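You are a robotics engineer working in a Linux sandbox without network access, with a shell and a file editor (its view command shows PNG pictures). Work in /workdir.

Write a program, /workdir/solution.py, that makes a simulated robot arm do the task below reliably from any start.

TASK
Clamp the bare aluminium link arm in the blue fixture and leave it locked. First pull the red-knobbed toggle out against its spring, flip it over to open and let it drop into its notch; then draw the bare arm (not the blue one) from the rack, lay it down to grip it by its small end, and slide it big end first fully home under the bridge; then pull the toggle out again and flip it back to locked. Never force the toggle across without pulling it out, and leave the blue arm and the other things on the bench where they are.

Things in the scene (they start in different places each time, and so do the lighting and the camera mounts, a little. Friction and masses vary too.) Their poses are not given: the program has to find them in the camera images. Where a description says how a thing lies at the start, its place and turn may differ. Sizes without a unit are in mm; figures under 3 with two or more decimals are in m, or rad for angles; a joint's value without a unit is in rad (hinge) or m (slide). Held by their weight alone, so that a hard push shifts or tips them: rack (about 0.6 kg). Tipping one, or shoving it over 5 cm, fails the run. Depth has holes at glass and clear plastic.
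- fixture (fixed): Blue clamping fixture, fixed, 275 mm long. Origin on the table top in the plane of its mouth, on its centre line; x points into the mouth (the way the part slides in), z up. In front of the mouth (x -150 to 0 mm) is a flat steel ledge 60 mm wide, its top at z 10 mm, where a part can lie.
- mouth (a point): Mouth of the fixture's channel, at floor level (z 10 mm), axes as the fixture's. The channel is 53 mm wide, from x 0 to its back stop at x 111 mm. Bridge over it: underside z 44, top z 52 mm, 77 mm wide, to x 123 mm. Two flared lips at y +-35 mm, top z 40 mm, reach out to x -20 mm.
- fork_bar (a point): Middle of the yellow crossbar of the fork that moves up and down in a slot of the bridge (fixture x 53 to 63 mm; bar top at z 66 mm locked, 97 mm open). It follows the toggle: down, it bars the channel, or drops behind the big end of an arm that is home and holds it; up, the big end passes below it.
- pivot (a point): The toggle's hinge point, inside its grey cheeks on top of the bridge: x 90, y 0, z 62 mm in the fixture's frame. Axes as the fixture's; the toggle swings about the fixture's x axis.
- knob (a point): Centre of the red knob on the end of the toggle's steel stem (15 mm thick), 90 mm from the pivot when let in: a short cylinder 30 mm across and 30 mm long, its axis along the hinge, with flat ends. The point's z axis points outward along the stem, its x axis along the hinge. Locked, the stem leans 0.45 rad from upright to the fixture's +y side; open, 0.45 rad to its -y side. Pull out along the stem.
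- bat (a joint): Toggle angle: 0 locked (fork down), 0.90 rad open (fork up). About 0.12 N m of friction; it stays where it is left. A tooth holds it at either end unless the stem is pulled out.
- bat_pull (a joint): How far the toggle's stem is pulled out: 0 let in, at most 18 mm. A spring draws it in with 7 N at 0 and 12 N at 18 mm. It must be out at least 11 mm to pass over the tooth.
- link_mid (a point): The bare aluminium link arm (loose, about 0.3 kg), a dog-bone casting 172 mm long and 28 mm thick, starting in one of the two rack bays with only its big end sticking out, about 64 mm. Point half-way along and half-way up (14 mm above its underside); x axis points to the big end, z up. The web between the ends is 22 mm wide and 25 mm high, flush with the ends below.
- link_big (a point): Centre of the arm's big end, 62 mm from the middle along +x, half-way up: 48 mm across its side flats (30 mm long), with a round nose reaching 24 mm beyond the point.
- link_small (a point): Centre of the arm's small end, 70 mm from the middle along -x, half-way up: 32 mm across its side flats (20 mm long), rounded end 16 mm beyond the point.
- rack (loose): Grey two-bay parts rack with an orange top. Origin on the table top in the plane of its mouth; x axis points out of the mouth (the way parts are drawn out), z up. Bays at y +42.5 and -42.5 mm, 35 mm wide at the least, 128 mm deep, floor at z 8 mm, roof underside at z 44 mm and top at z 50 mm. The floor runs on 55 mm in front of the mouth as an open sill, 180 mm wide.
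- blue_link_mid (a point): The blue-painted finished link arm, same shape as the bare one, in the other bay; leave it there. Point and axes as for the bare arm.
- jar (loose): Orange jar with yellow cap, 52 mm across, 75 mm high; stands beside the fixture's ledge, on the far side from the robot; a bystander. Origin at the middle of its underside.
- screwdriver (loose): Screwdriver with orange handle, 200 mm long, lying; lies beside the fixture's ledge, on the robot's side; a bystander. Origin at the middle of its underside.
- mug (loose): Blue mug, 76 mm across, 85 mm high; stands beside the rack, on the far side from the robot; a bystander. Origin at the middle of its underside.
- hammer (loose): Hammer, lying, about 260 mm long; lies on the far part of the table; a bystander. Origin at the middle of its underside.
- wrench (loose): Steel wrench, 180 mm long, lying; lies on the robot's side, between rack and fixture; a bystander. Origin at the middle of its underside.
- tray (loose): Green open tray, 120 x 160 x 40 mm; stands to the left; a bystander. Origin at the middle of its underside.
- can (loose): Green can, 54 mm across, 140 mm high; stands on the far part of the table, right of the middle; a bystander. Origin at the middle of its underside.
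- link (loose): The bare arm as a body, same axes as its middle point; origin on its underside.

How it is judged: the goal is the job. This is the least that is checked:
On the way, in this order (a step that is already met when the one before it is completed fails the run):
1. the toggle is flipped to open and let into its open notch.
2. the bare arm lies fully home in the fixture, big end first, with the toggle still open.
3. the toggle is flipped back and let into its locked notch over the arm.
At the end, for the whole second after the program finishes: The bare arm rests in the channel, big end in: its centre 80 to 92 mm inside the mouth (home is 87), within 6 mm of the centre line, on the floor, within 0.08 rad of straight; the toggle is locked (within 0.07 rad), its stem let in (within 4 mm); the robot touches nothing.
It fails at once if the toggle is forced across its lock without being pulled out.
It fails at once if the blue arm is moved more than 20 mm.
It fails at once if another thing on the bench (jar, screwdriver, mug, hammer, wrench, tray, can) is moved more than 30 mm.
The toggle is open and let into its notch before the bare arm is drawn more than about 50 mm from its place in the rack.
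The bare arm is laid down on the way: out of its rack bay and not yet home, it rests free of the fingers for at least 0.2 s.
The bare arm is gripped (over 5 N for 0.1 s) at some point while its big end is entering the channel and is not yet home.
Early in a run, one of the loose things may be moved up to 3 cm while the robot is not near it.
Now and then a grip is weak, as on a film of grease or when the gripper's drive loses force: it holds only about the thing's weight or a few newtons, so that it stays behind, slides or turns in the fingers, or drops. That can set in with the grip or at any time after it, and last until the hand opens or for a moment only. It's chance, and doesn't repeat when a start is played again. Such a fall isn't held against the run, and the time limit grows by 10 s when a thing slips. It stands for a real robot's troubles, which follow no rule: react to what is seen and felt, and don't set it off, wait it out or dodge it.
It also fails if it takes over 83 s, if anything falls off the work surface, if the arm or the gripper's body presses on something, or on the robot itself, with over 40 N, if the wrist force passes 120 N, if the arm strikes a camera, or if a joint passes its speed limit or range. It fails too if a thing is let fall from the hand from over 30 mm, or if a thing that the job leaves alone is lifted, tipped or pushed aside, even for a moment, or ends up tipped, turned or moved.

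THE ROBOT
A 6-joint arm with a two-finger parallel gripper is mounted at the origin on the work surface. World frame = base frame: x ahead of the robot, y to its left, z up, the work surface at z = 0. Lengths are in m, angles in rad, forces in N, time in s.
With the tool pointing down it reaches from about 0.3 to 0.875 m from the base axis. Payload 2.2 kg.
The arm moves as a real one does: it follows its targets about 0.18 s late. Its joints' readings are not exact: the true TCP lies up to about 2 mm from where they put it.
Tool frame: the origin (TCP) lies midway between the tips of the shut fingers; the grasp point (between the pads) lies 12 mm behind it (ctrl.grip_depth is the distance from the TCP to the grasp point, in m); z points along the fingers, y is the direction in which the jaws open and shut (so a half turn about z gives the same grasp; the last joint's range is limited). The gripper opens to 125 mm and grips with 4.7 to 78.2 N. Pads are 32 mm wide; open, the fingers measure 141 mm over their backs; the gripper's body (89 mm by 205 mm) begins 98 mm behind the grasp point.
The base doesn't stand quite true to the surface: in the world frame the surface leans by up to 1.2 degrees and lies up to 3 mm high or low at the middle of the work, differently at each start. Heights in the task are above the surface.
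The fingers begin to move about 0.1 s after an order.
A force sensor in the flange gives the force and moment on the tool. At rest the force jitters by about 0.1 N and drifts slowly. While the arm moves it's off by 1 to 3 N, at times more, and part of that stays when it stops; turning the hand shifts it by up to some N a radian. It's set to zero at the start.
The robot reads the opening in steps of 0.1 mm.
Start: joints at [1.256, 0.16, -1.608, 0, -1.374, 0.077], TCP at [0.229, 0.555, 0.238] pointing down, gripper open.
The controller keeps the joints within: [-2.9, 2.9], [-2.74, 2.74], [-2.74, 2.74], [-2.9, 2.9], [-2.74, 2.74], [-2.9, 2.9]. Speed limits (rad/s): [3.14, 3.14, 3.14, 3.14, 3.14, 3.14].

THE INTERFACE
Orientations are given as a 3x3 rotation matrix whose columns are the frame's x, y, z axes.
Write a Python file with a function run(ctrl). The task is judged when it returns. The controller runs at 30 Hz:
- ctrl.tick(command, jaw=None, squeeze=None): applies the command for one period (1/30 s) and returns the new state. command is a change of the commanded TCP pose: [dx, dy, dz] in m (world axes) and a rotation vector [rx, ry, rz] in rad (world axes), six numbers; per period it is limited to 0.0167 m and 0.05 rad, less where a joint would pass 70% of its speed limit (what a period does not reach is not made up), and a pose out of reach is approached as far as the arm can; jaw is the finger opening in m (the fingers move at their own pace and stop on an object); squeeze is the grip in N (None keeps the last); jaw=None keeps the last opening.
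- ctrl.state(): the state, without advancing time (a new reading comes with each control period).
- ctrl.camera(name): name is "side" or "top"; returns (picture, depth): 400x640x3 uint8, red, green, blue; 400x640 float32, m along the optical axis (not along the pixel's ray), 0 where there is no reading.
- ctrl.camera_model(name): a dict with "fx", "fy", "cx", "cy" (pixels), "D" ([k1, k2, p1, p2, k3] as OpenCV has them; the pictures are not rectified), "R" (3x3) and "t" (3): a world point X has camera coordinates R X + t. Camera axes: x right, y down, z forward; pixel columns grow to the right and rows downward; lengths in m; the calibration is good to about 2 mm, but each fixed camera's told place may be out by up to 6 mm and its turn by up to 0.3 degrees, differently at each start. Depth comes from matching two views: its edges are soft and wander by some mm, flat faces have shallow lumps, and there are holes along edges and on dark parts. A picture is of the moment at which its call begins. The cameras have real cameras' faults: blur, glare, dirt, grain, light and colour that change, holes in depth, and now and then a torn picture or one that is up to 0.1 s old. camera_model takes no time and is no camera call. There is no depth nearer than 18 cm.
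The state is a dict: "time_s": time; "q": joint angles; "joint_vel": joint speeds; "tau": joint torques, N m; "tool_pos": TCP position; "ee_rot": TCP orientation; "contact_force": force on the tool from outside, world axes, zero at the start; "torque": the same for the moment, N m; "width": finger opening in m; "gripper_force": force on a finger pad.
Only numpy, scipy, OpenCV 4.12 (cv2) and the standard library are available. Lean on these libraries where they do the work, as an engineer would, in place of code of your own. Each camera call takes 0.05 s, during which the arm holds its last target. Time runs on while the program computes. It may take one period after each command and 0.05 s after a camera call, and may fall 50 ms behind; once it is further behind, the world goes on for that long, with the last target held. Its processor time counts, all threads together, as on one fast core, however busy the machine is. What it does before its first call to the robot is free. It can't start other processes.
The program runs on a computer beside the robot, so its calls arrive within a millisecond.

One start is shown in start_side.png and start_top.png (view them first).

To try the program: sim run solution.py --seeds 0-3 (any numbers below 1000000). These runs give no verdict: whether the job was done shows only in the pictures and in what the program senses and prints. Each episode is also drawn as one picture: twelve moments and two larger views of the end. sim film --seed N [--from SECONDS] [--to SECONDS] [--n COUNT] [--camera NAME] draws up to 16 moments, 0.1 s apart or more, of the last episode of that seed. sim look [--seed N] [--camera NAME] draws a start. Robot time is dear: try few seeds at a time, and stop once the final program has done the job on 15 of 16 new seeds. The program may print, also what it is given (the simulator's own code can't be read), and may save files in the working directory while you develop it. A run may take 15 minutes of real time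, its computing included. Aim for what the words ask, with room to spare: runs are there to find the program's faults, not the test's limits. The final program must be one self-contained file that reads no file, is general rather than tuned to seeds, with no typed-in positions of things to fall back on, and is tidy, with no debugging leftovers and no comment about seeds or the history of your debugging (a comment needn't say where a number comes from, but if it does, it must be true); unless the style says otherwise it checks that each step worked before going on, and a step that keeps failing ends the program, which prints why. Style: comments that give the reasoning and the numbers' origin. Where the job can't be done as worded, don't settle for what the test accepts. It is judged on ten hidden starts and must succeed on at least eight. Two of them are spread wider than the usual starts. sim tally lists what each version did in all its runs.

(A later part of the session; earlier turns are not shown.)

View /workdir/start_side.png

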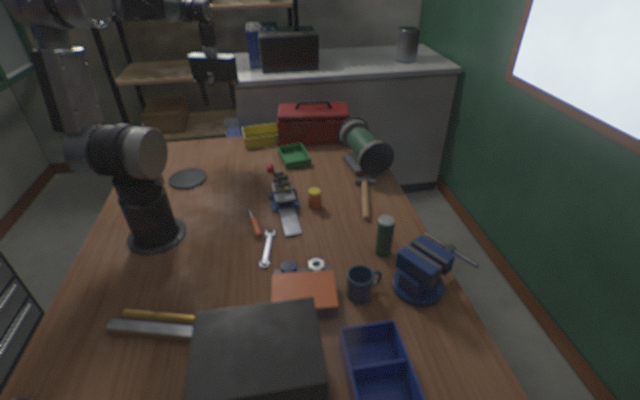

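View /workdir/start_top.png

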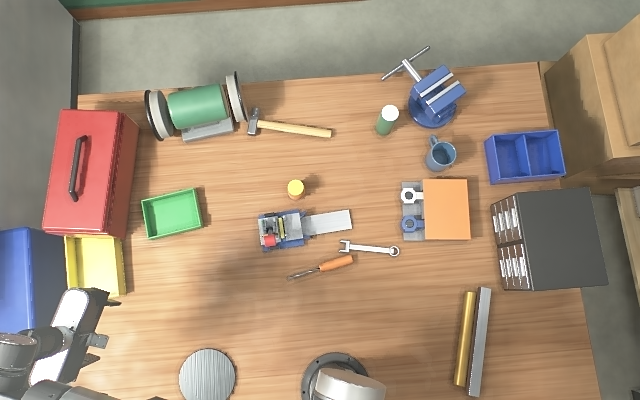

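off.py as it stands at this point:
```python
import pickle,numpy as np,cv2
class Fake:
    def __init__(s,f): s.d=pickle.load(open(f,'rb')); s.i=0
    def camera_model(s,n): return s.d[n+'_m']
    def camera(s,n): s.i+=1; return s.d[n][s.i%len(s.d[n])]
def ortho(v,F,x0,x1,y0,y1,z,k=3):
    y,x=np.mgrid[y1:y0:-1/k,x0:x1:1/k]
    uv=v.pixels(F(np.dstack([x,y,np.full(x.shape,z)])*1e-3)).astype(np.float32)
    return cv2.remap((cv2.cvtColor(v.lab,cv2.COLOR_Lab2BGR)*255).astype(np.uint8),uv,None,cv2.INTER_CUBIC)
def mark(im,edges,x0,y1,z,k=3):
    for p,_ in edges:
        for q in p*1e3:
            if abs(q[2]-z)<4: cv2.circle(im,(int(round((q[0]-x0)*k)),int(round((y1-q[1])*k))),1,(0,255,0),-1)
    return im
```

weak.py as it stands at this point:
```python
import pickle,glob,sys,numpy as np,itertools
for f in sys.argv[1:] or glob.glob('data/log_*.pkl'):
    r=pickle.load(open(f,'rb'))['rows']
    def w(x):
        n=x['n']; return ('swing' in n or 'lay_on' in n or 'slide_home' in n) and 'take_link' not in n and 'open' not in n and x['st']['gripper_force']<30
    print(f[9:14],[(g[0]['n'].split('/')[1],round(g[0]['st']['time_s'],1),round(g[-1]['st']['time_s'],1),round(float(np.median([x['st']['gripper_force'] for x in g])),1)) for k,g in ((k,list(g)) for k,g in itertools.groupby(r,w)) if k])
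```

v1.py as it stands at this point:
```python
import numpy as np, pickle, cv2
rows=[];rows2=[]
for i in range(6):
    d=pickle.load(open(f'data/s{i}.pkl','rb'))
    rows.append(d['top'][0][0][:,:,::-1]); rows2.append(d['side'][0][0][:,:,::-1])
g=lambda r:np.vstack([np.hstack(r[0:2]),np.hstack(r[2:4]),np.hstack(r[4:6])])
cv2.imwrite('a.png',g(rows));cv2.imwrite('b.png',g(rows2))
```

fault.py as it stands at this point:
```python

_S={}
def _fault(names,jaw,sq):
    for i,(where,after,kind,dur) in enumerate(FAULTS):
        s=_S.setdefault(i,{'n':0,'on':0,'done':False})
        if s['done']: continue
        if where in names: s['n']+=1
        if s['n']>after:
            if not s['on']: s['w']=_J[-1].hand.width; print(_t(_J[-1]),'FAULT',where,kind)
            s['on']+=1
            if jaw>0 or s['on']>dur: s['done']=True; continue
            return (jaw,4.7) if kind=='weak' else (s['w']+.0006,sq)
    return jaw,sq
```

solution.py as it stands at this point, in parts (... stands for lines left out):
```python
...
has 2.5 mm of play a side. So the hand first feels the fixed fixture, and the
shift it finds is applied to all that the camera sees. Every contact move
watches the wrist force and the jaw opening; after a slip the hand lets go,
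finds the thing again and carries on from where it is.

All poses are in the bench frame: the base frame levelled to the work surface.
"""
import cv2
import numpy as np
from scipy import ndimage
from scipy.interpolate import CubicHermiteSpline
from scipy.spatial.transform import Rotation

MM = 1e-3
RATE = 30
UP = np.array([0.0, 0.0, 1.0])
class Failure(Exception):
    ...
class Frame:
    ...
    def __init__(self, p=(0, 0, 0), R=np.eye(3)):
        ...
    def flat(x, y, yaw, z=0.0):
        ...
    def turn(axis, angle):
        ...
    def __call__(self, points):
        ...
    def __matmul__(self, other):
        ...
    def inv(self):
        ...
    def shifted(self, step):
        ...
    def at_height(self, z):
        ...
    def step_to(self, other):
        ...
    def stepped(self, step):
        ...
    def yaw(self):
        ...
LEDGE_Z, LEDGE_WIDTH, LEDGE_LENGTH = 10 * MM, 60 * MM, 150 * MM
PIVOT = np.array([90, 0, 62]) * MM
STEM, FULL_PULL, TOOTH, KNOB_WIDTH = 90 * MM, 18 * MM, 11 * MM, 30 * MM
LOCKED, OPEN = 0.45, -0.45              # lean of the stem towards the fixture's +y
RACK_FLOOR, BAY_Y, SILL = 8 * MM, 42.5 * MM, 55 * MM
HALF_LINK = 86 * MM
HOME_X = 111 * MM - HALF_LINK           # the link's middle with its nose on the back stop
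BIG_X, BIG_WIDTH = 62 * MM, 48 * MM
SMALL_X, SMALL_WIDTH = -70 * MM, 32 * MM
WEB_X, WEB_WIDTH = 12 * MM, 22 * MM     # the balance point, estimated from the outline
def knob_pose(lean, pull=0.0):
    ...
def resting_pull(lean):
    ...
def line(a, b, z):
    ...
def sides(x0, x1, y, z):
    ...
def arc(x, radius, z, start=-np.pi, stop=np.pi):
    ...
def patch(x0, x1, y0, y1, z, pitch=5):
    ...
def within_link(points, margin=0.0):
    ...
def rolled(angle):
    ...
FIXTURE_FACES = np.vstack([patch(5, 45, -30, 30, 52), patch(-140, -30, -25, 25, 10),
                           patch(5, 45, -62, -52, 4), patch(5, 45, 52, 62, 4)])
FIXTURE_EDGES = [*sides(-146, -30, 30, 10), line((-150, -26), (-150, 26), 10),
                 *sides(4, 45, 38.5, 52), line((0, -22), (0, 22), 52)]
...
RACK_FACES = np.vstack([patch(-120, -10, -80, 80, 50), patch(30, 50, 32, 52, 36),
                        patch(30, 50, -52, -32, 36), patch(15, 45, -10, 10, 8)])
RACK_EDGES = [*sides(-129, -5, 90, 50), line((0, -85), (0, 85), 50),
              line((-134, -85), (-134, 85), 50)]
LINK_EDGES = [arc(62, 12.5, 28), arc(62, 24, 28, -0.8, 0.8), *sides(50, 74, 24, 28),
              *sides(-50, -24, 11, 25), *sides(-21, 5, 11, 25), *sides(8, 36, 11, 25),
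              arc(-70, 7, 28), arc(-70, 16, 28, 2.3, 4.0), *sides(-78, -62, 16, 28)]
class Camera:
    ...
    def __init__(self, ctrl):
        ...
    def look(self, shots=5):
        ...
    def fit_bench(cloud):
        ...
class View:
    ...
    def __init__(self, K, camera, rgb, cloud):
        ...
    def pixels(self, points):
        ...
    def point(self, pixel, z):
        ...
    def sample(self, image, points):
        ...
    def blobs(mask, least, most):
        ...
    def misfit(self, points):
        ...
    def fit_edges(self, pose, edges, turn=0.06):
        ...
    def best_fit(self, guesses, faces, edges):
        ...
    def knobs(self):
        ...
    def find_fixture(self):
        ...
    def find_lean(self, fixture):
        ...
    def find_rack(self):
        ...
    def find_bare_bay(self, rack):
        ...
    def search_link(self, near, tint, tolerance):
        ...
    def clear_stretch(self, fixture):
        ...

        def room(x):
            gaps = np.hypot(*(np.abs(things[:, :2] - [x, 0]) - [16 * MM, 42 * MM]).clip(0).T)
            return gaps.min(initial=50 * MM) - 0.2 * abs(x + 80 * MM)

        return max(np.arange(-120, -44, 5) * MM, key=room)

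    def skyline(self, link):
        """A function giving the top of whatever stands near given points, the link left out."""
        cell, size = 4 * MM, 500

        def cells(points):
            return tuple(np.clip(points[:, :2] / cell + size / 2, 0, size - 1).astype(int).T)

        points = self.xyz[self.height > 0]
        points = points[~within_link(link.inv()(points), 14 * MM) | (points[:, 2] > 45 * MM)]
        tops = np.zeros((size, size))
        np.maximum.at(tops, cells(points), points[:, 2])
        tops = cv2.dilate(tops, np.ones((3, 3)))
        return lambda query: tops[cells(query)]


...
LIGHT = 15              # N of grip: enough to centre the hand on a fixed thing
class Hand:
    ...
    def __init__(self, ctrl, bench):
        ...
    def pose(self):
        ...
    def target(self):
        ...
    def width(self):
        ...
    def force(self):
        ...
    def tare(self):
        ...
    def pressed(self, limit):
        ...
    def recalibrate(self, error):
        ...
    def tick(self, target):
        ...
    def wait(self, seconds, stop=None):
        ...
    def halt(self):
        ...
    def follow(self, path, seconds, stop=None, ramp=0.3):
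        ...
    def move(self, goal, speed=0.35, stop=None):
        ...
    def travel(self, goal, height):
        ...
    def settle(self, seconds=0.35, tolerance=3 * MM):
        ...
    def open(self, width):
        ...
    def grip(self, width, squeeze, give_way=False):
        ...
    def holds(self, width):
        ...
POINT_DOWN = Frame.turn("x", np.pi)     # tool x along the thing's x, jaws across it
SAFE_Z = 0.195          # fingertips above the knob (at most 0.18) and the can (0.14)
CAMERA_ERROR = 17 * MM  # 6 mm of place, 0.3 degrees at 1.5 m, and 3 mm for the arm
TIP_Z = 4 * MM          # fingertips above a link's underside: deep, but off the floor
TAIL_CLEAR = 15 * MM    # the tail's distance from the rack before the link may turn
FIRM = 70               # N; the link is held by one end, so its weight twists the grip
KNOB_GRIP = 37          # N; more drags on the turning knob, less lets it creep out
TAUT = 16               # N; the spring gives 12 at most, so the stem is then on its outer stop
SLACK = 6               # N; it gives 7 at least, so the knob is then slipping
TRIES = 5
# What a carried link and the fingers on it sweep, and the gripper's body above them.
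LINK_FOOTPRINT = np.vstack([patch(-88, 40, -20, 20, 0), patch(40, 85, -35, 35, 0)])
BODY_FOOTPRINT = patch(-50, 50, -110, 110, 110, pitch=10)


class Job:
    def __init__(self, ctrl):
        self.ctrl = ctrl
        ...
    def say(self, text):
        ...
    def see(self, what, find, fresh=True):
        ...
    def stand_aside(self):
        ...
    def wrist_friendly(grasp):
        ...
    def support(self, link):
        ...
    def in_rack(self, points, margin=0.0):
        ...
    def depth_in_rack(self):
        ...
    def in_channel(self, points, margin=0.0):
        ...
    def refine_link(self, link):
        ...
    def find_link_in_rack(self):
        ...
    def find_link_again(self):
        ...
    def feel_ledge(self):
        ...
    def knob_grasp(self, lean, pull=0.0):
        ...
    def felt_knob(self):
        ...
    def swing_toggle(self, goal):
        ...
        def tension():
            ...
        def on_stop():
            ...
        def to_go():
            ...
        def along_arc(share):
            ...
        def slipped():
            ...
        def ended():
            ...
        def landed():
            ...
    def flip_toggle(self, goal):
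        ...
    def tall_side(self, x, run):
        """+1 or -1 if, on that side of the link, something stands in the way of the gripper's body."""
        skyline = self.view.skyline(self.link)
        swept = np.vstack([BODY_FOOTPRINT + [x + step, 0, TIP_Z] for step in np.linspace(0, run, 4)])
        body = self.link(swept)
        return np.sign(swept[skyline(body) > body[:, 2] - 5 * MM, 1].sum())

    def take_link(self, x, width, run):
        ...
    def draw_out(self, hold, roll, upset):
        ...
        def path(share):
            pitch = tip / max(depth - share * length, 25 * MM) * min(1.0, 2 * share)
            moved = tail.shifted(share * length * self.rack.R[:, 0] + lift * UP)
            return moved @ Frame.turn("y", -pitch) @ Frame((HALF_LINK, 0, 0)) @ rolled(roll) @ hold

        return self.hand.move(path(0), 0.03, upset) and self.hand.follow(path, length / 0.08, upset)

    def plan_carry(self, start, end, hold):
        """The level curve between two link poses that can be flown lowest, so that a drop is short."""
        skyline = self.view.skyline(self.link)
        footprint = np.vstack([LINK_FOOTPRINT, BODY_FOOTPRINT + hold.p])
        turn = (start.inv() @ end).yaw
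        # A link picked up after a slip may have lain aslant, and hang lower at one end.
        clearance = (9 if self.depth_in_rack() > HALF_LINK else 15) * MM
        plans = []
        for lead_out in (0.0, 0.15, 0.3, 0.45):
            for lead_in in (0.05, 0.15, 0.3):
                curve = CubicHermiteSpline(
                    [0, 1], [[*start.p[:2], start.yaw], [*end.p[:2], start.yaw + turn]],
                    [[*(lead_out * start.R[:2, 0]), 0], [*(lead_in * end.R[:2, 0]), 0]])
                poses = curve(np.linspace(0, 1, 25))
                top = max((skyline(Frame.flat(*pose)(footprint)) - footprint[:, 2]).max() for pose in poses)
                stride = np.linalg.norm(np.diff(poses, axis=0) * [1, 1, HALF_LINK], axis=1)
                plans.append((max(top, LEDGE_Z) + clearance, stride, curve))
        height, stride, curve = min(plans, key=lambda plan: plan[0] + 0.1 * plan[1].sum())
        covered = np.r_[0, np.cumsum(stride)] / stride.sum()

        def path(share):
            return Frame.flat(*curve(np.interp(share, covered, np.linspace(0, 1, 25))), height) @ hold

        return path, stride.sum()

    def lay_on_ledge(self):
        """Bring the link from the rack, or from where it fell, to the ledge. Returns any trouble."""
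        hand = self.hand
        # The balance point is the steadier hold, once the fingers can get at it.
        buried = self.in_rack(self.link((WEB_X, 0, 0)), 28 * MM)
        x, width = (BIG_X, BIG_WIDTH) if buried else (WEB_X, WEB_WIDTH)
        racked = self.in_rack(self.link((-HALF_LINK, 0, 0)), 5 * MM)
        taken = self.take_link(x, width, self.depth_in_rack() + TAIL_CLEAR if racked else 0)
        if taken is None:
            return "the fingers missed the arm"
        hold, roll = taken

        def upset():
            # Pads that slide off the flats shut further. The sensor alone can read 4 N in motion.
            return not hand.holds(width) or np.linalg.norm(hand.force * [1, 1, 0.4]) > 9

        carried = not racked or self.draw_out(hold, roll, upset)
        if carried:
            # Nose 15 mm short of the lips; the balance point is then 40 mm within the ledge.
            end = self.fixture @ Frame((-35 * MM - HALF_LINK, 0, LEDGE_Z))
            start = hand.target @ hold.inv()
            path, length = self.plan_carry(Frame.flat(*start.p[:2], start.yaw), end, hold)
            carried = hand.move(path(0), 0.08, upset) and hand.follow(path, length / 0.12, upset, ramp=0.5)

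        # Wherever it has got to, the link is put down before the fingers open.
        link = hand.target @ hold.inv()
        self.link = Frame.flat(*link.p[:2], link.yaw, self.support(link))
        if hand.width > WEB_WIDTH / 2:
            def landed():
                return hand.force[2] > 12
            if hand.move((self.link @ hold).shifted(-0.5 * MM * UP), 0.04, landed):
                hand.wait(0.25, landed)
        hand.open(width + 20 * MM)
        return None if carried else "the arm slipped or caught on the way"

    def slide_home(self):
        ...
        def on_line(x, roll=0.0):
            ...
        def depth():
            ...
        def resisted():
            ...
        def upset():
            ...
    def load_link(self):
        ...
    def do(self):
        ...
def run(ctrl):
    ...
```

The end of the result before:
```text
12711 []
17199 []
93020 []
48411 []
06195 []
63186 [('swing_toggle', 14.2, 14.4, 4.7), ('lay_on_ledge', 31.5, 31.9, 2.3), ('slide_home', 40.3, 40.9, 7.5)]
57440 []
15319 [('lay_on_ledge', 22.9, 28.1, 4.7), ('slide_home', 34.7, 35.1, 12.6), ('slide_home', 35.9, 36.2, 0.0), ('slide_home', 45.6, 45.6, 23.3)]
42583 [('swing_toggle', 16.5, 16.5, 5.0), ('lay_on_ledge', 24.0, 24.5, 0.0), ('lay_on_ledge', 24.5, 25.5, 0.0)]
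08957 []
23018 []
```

```bash
cd /workdir; cat > ed.py <<'E'
s=open('solution.py').read()
def rep(a,b):
    global s
    assert s.count(a)==1,a
    s=s.replace(a,b)
def sec(a,b,t):
    global s
    i=s.index(a);j=s.index(b,i); s=s[:i]+t+s[j:]
rep("import cv2\n","from itertools import product\n\nimport cv2\n")
sec('    def skyline','# ------','''    def skyline(self, link, fixture, rack):
        """A function giving the top of whatever is near given points, bar the link, ledge and sill."""
        cell, size = 4 * MM, 500

        def cells(points):
            return tuple(np.clip(points[:, :2] / cell + size / 2, 0, size - 1).astype(int).T)

        seen = self.height > -15 * MM
        points, yellow = self.xyz[seen], self.lab[seen][:, 2]
        z = points[:, 2]
        # The flat wrench, known by its lack of the wood's yellow, is given a height that counts.
        z[(z < 14 * MM) & (yellow < 0.4 * np.median(yellow[z < 5 * MM]))] = 14 * MM
        # The margins take in the depth's soft edges.
        ledge = np.all(np.abs(fixture.inv()(points) / MM - [-75, 0, 0]) < [87, 42, 20], axis=1)
        sill = np.all(np.abs(rack.inv()(points) / MM) < [67, 102, 20], axis=1)
        itself = within_link(link.inv()(points), 14 * MM) & (z < 45 * MM)
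        points = points[~(ledge | sill | itself)]
        tops = np.zeros((size, size))
        np.maximum.at(tops, cells(points), points[:, 2])
        tops = cv2.dilate(tops, np.ones((3, 3)))
        return lambda query: tops[cells(query)]


''')
sec('    def plan_carry','    def lay_on_ledge','''    def plan_carry(self, start, end, hold):
        """Choose a level curve between two link poses. Returns the hand's path and its length.

        The grip may weaken at any time, so the link flies low, and round things
        rather than over them: a link that sags or drops would drag them along.
        """
        skyline = self.view.skyline(self.link, self.fixture, self.rack)
        to_middle = Frame((-SMALL_X, 0, 0))
        footprint = to_middle(np.vstack([LINK_FOOTPRINT, BODY_FOOTPRINT + hold.p]))
        offset = start.inv() @ end
        knots = [[*start((SMALL_X, 0, 0))[:2], start.yaw], [*end((SMALL_X, 0, 0))[:2], start.yaw + offset.yaw]]
        samples = np.linspace(0, 1, 30)
        # A link picked up after a slip may have lain aslant, and hang lower at one end.
        clearance = (9 if self.depth_in_rack() > HALF_LINK else 15) * MM
        plans = []
        # The small end leaves and arrives more or less lengthwise, while the nose may swing ahead of it.
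        for lead_out, lead_in, swing in product((0, 0.15, 0.3, 0.45), (0, 0.15, 0.3), (0, 1.2, 2.4, 3.6)):
            swing *= np.sign(offset.p[1])
            curve = CubicHermiteSpline([0, 1], knots, [[*(lead_out * start.R[:2, 0]), swing],
                                                       [*(lead_in * end.R[:2, 0]), -swing / 2]])
            poses = curve(samples)
            tops = np.array([(skyline(Frame.flat(*pose)(footprint)) - footprint[:, 2]).max() for pose in poses])
            stride = np.linalg.norm(np.diff(poses, axis=0) * [1, 1, 2 * HALF_LINK], axis=1)
            height = max(tops.max(), LEDGE_Z + 4 * MM) + clearance
            over_things = stride[tops[1:] > 12 * MM].sum()
            plans.append((height + 0.1 * stride.sum() + 0.3 * over_things, height, stride, curve))
        _, height, stride, curve = min(plans, key=lambda plan: plan[0])
        covered = np.r_[0, np.cumsum(stride)] / stride.sum()

        def path(share):
            return Frame.flat(*curve(np.interp(share, covered, samples)), height) @ to_middle @ hold

        return path, stride.sum()

''')
rep("self.view.skyline(self.link)","self.view.skyline(self.link, self.fixture, self.rack)")
rep("np.vstack([patch(-88, 40, -20, 20, 0), patch(40, 85, -35, 35, 0)])","np.vstack([patch(-86, -80, -10, 10, 0), patch(-78, 40, -21, 21, 0, pitch=7),\n                            patch(44, 86, -35, 35, 0, pitch=7)])")
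open('solution.py','w').write(s)
E
python3 ed.py; cat > v6.py <<'E'
from solution import *; from off import *; import sys,time
rows=[]
for i in (0,1,2,3,4,5,9,11,16,18,20,21,24,26,29,5):
    c=Camera(Fake(f'data/s{i}.pkl')); v=c.look(); F=v.find_fixture(); R=v.find_rack()
    j=Job.__new__(Job); j.view=v;j.fixture=F;j.rack=R;j.bay_y,ti,co=v.find_bare_bay(R)
    L=j.refine_link(R@Frame((-.022,j.bay_y,0))); j.link=L
    hold=Frame((BIG_X,0,.004)); t=time.process_time()
    p,l=j.plan_carry(L@Frame((.123,0,0)),F@Frame((-.121,0,.01)),hold); print(i,round(time.process_time()-t,2),round(p(0).p[2]*1e3-4),round(l,3))
    im=ortho(v,F,-460,20,-220,220,15,1)
    for u in np.linspace(0,1,7):
        T=F.inv()@p(u)@hold.inv()
        q=[(int(a[0]*1e3+460),int(220-a[1]*1e3)) for a in T([(BIG_X,0,0),(SMALL_X,0,0)])]
        cv2.circle(im,q[0],24,(0,0,255));cv2.circle(im,q[1],16,(0,120,0));cv2.line(im,*q,(0,0,0))
    rows.append(im)
cv2.imwrite('a.png',np.vstack([np.hstack(rows[k:k+4]) for k in (0,4,8,12)]))
E
python3 v6.py
```

View /workdir/a.png

```text
0 0.33 23 0.129
1 0.28 23 0.216
2 0.29 23 0.199
3 0.23 23 0.171
4 0.25 23 0.142
5 0.51 30 0.293
9 0.29 23 0.115
11 0.28 23 0.19
16 0.28 23 0.198
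18 0.29 23 0.168
20 0.28 23 0.229
21 0.27 31 0.169
24 0.27 23 0.173
26 0.34 25 0.189
29 0.29 37 0.185
5 0.25 30 0.293
```

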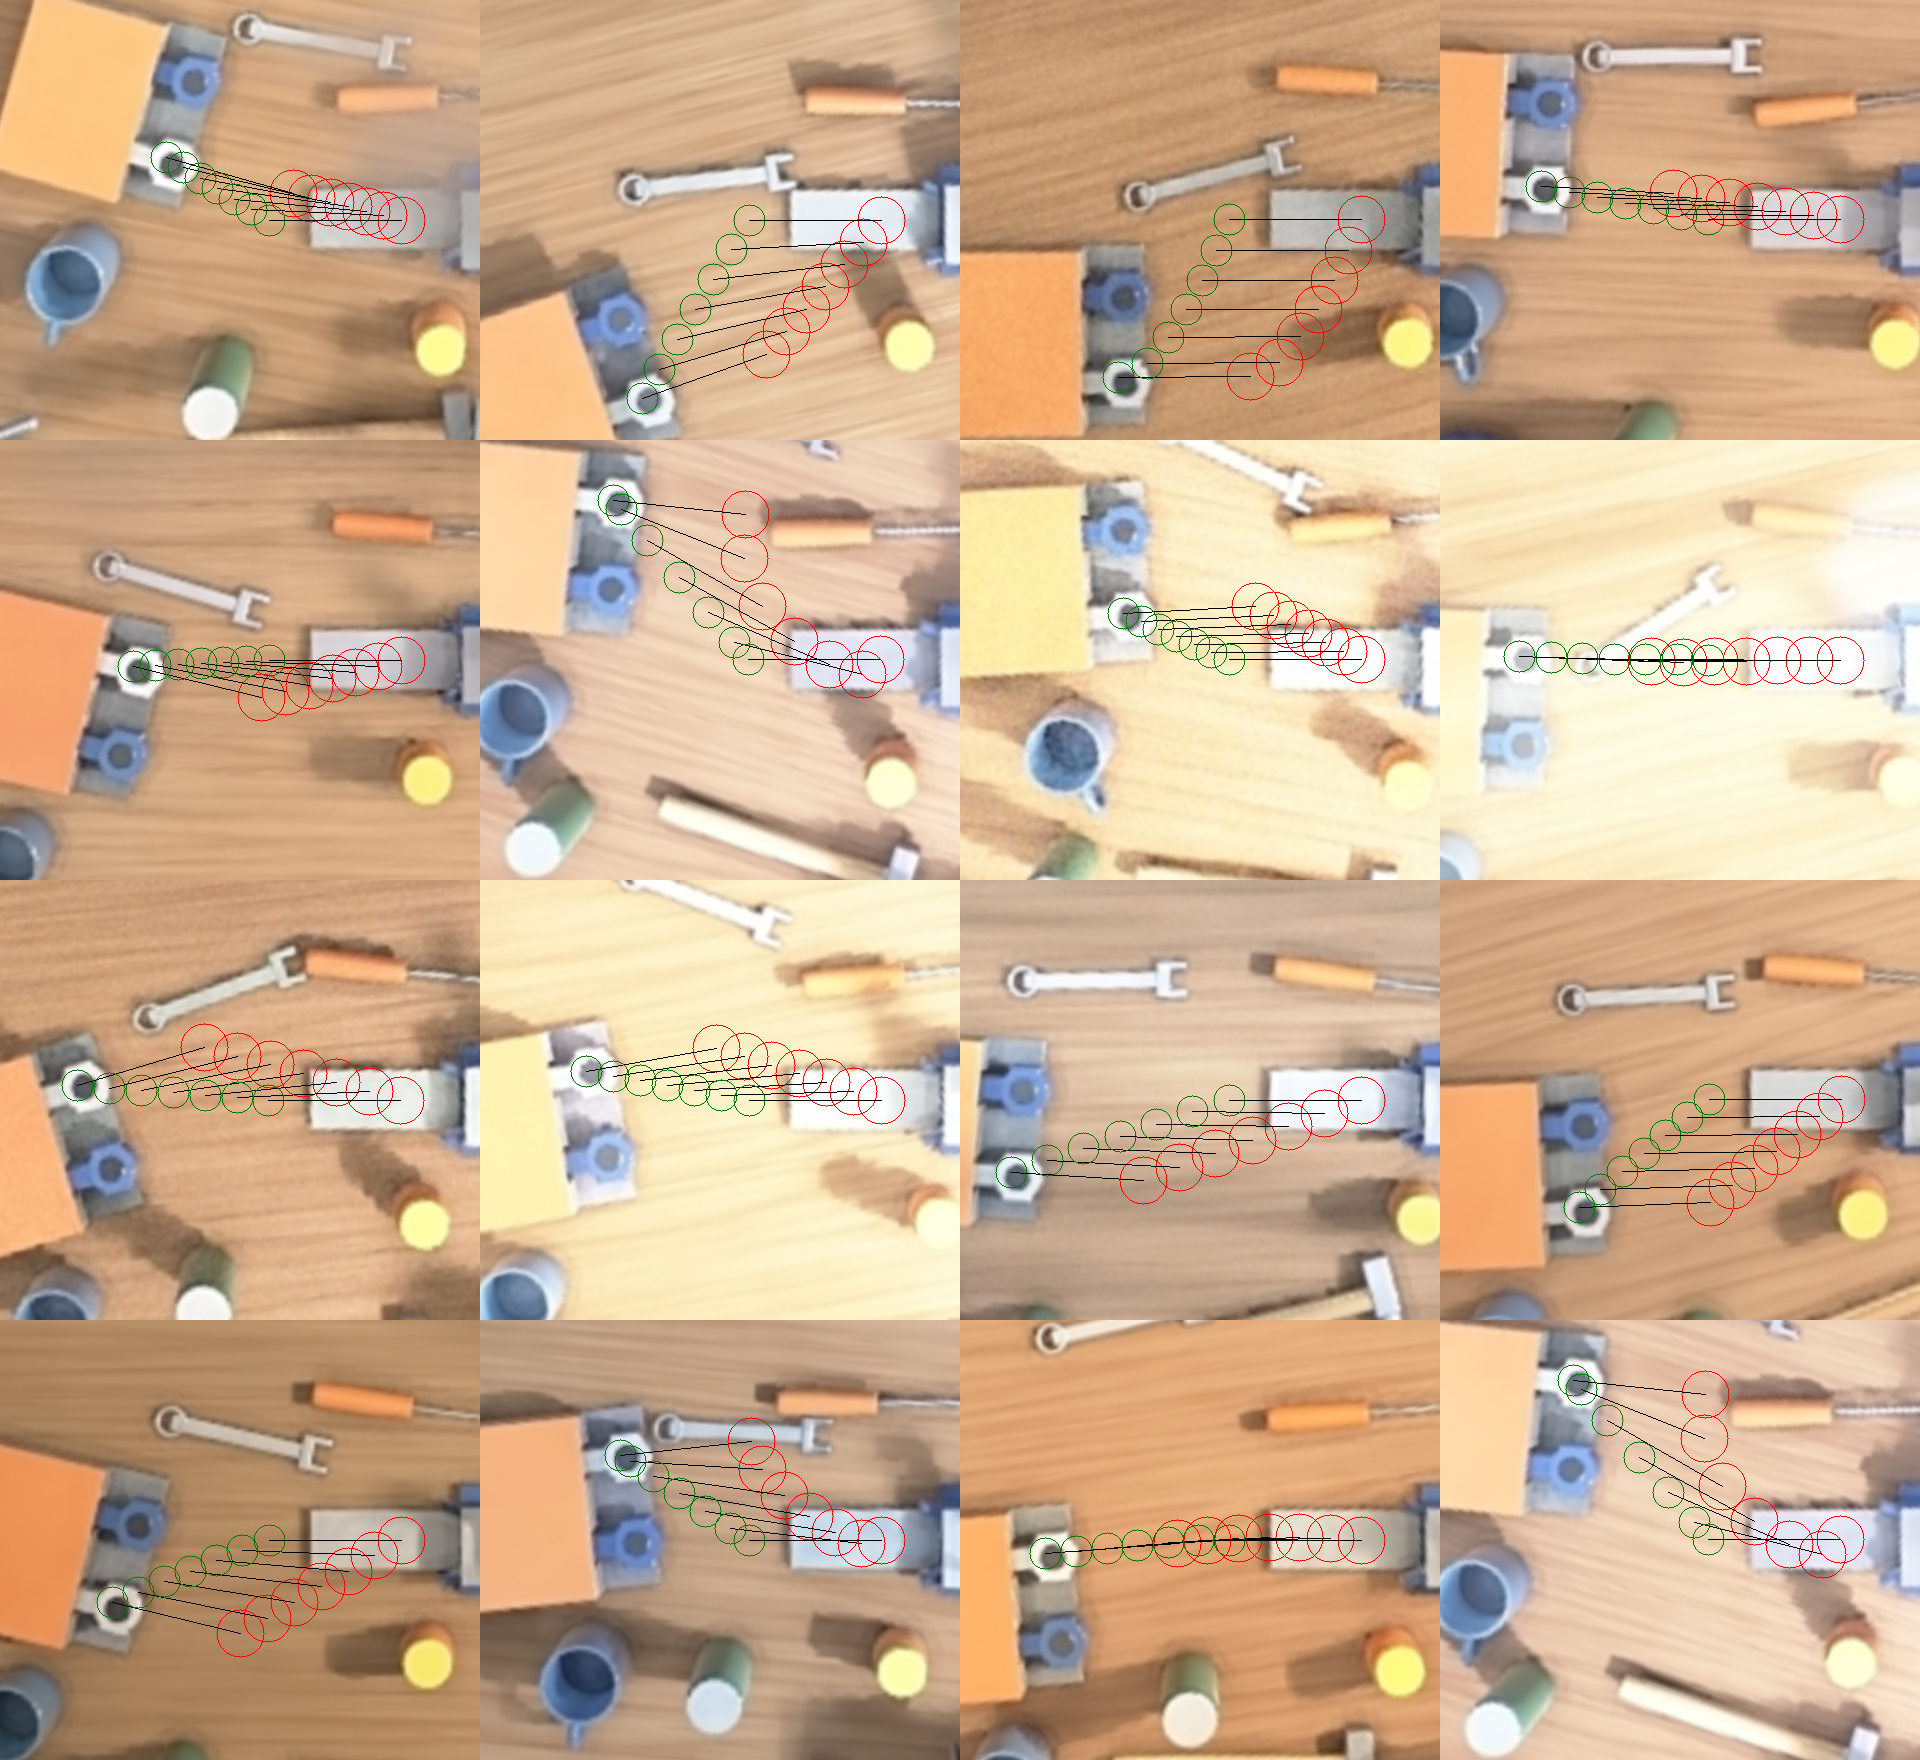

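```bash
cd /workdir; sed -i "s/s\['w'\]+.0006/s['w']+.0022/" fault.py
go(){ (cat solution.py dbg.py fault.py; echo "FAULTS=$2") > t.py; sim run t.py --seeds $1 | grep -v -e recal; }
go 5 "[('lay_on_ledge',245,'loose',15),('swing_toggle',135,'loose',999)]"
go 29 "[('draw_out',44,'loose',15),('swing_toggle',38,'loose',4)]"
sim tally | tail -3; python3 weak.py $(ls -t data/log* | head -2)
```

```text
seed 5: ran (73.69 s, 0.81 s of it while the program computed)
  peaks (forces smoothed over 0.04 s; joint_speed as a share of its limit): {'wrist_N': 25.31, 'joint_speed': 0.53}
  printed:
       fix [0.526 0.13  0.   ] 1.85 rack [ 0.51  -0.249  0.   ] 1.75
       [5.8] halt [-95.2  -1.   13.2] F [ 0.9  2.7 11.5] w 10.0
       [13.1] halt [ 90.1  46.8 148.4] F [ -1.7 -10.3 -19. ] w 29.9 knob 0.447 18.6
       [15.4] halt [ 90.9 -51.4 149.4] F [ 1.6 10.4 -8.4] w 29.9 knob -0.481 21.5
       [16.3] halt [ 90.6 -42.8 134.3] F [ 2.1  6.1 -4. ] w 29.9 knob -0.473 4.1
       lean seen -0.43
     18.3 s  toggle open
       [18.3] link in fix [-379.   164.7    8. ] -0.103 in rack [-22.9  42.4   8. ] -0.001 rack [ 509.8 -249.6] 1.748
       [24.7] carry z 32.9 len 293.1
       [26.5] FAULT lay_on_ledge loose
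       [27.2] halt [-97.7 -10.   36.7] F [1.1 0.1 0.3] w 24.4
     28.6 s  the arm slipped or caught on the way
       [31.2] link in fix [-201.4   46.8   10. ] -0.519 in rack [165.6 -56.7  10. ] -0.417 rack [ 509.8 -249.5] 1.748
       [35.2] carry z 29.0 len 140.3
       [35.7] halt [-190.7   40.3   32.7] F [ 2.4  0.7 11.3] w 8.6
     36.0 s  the arm slipped or caught on the way
       [38.9] link in fix [-204.3   42.9   10. ] -0.565 in rack [163.1 -60.5  10. ] -0.462 rack [ 510.  -249.4] 1.747
       [42.9] carry z 29.0 len 145.4
     46.1 s  arm laid on the ledge
       [48.7] link in fix [-120.7   -0.2   10. ] 0.007 in rack [250.6 -95.8  10. ] 0.108 rack [ 509.7 -249.6] 1.749
       [55.5] halt [-45.7  -0.1  15.9] F [-10.8  -0.3  -3.3] w 31.7
     55.9 s  arm home
       [60.5] FAULT swing_toggle loose
       lean seen -0.43
     63.4 s  the knob slipped as it was pulled
       [67.1] halt [ 90.4 -46.  149.1] F [ -1.    1.5 -19.5] w 29.9 knob -0.437 18.8
       [69.5] halt [ 89.7  50.  149.8] F [ -0.9 -14.2  -8.1] w 29.9 knob 0.469 21.3
       [70.2] halt [ 89.7  41.4 134.6] F [-0.2 -2.3  0.3] w 29.9 knob 0.458 3.8
       lean seen 0.44
     72.2 s  toggle locked
       final view:
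       [72.2] link in fix [24.9 -0.  10. ] 0.003 in rack [395.4 -81.   10. ] 0.104 rack [ 509.7 -249.6] 1.749
    log 63186 q [-0.37 -0.21 -2.17  0.   -1.37 -2.13] [ 1.26  0.35 -1.61  0.15 -0.92  0.49]
seed 5 drawn, picture: /workdir/pics/film_32_5.png
1 run
seed 29: ran (66.48 s, 0.68 s of it while the program computed)
  peaks (forces smoothed over 0.04 s; joint_speed as a share of its limit): {'wrist_N': 25.57, 'joint_speed': 0.56}
  printed:
       fix [0.603 0.196 0.   ] 1.42 rack [ 0.603 -0.209  0.   ] 1.5
       [5.7] halt [-84.4  -1.   16. ] F [ 1.5  1.  18.1] w 10.0
       [12.9] halt [ 89.9  47.4 148.4] F [  1.5  -8.6 -18.9] w 30.0 knob 0.451 18.7
       [13.2] FAULT swing_toggle loose
       [13.4] halt [ 90.3  45.8 151. ] F [-0.1  0.9 -0.6] w 32.0 knob 0.428 20.4
       lean seen 0.45
     15.3 s  the knob slipped or stuck in mid-swing
       [19.0] halt [ 89.8  45.3 149.2] F [  1.7  -9.9 -21.1] w 30.0 knob 0.431 18.6
       [21.2] halt [ 90.2 -52.2 149.7] F [ 2.5 11.3 -8.8] w 29.9 knob -0.485 22.1
       [22.1] halt [ 89.8 -43.8 134.1] F [ 2.8  4.8 -4.2] w 29.9 knob -0.482 4.4
       lean seen -0.44
     24.3 s  toggle open
       [24.3] link in fix [-427.2  -18.4    8. ] 0.082 in rack [-23.5  42.3   8. ] -0.003 rack [ 602.5 -208.8] 1.51
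       ROLL -1.0
       [30.6] FAULT draw_out loose
       [31.1] carry z 23.0 len 183.9
       [31.4] halt [-245.9   -3.    44.4] F [-0.9  0.2  0.1] w 24.4
       [32.1] halt [-243.5   -5.3   28.4] F [-0.2  3.4 17.8] w 0.5
     32.5 s  the arm slipped or caught on the way
       [35.4] link in fix [-329.8   -9.9    8. ] 0.119 in rack [74.2 42.9  8. ] 0.038 rack [ 602.7 -209. ] 1.506
       ROLL -1.0
       [40.8] carry z 29.0 len 183.5
       [43.9] halt [-108.3   -3.4   32.8] F [-3.   1.7 14.4] w 21.2
     44.1 s  arm laid on the ledge
       [46.6] link in fix [-120.2   -3.5   10. ] 0.027 in rack [283.7  31.9  10. ] -0.056 rack [ 602.7 -209. ] 1.508
       ROLL -1.0
       [54.0] halt [-44.8   0.2  28.4] F [-11.   -0.8   2.8] w 31.6
     54.4 s  arm home
       [59.7] halt [ 89.7 -46.1 148.7] F [  2.1   5.5 -20.5] w 29.9 knob -0.439 18.5
       [62.2] halt [ 89.1  49.3 149. ] F [ -3.6 -16.4  -7.4] w 29.9 knob 0.466 20.3
       [62.9] halt [ 89.2  40.1 133.7] F [-2.5 -3.9 -0.2] w 29.9 knob 0.45 2.4
       lean seen 0.44
     64.9 s  toggle locked
       final view:
       [65.0] link in fix [25.3  0.5 10. ] -0.009 in rack [429.1  23.9  10. ] -0.092 rack [ 602.7 -209. ] 1.508
    log 07725 q [-0.2  -0.1  -1.95 -0.05 -1.39 -1.71] [ 1.26  0.54 -1.31  0.13 -0.88  0.98]
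seed 29 drawn, picture: /workdir/pics/film_33_29.png
1 run
version 12, t.py: 1 runs, on seeds 5; peak wrist force 25 N, highest fall 13 mm, largest shift of a thing to be left alone 0 mm
version 13, t.py: 1 runs, on seeds 29; peak wrist force 26 N, highest fall 3 mm, largest shift of a thing to be left alone 0 mm
The program as it stands hasn't run.
07725 [('swing_toggle', 13.4, 13.4, 0.0), ('lay_on_ledge', 30.8, 32.1, 0.0)]
63186 [('lay_on_ledge', 26.6, 28.2, 0.0), ('lay_on_ledge', 35.2, 35.7, 13.1), ('swing_toggle', 60.7, 61.5, 0.0)]
```

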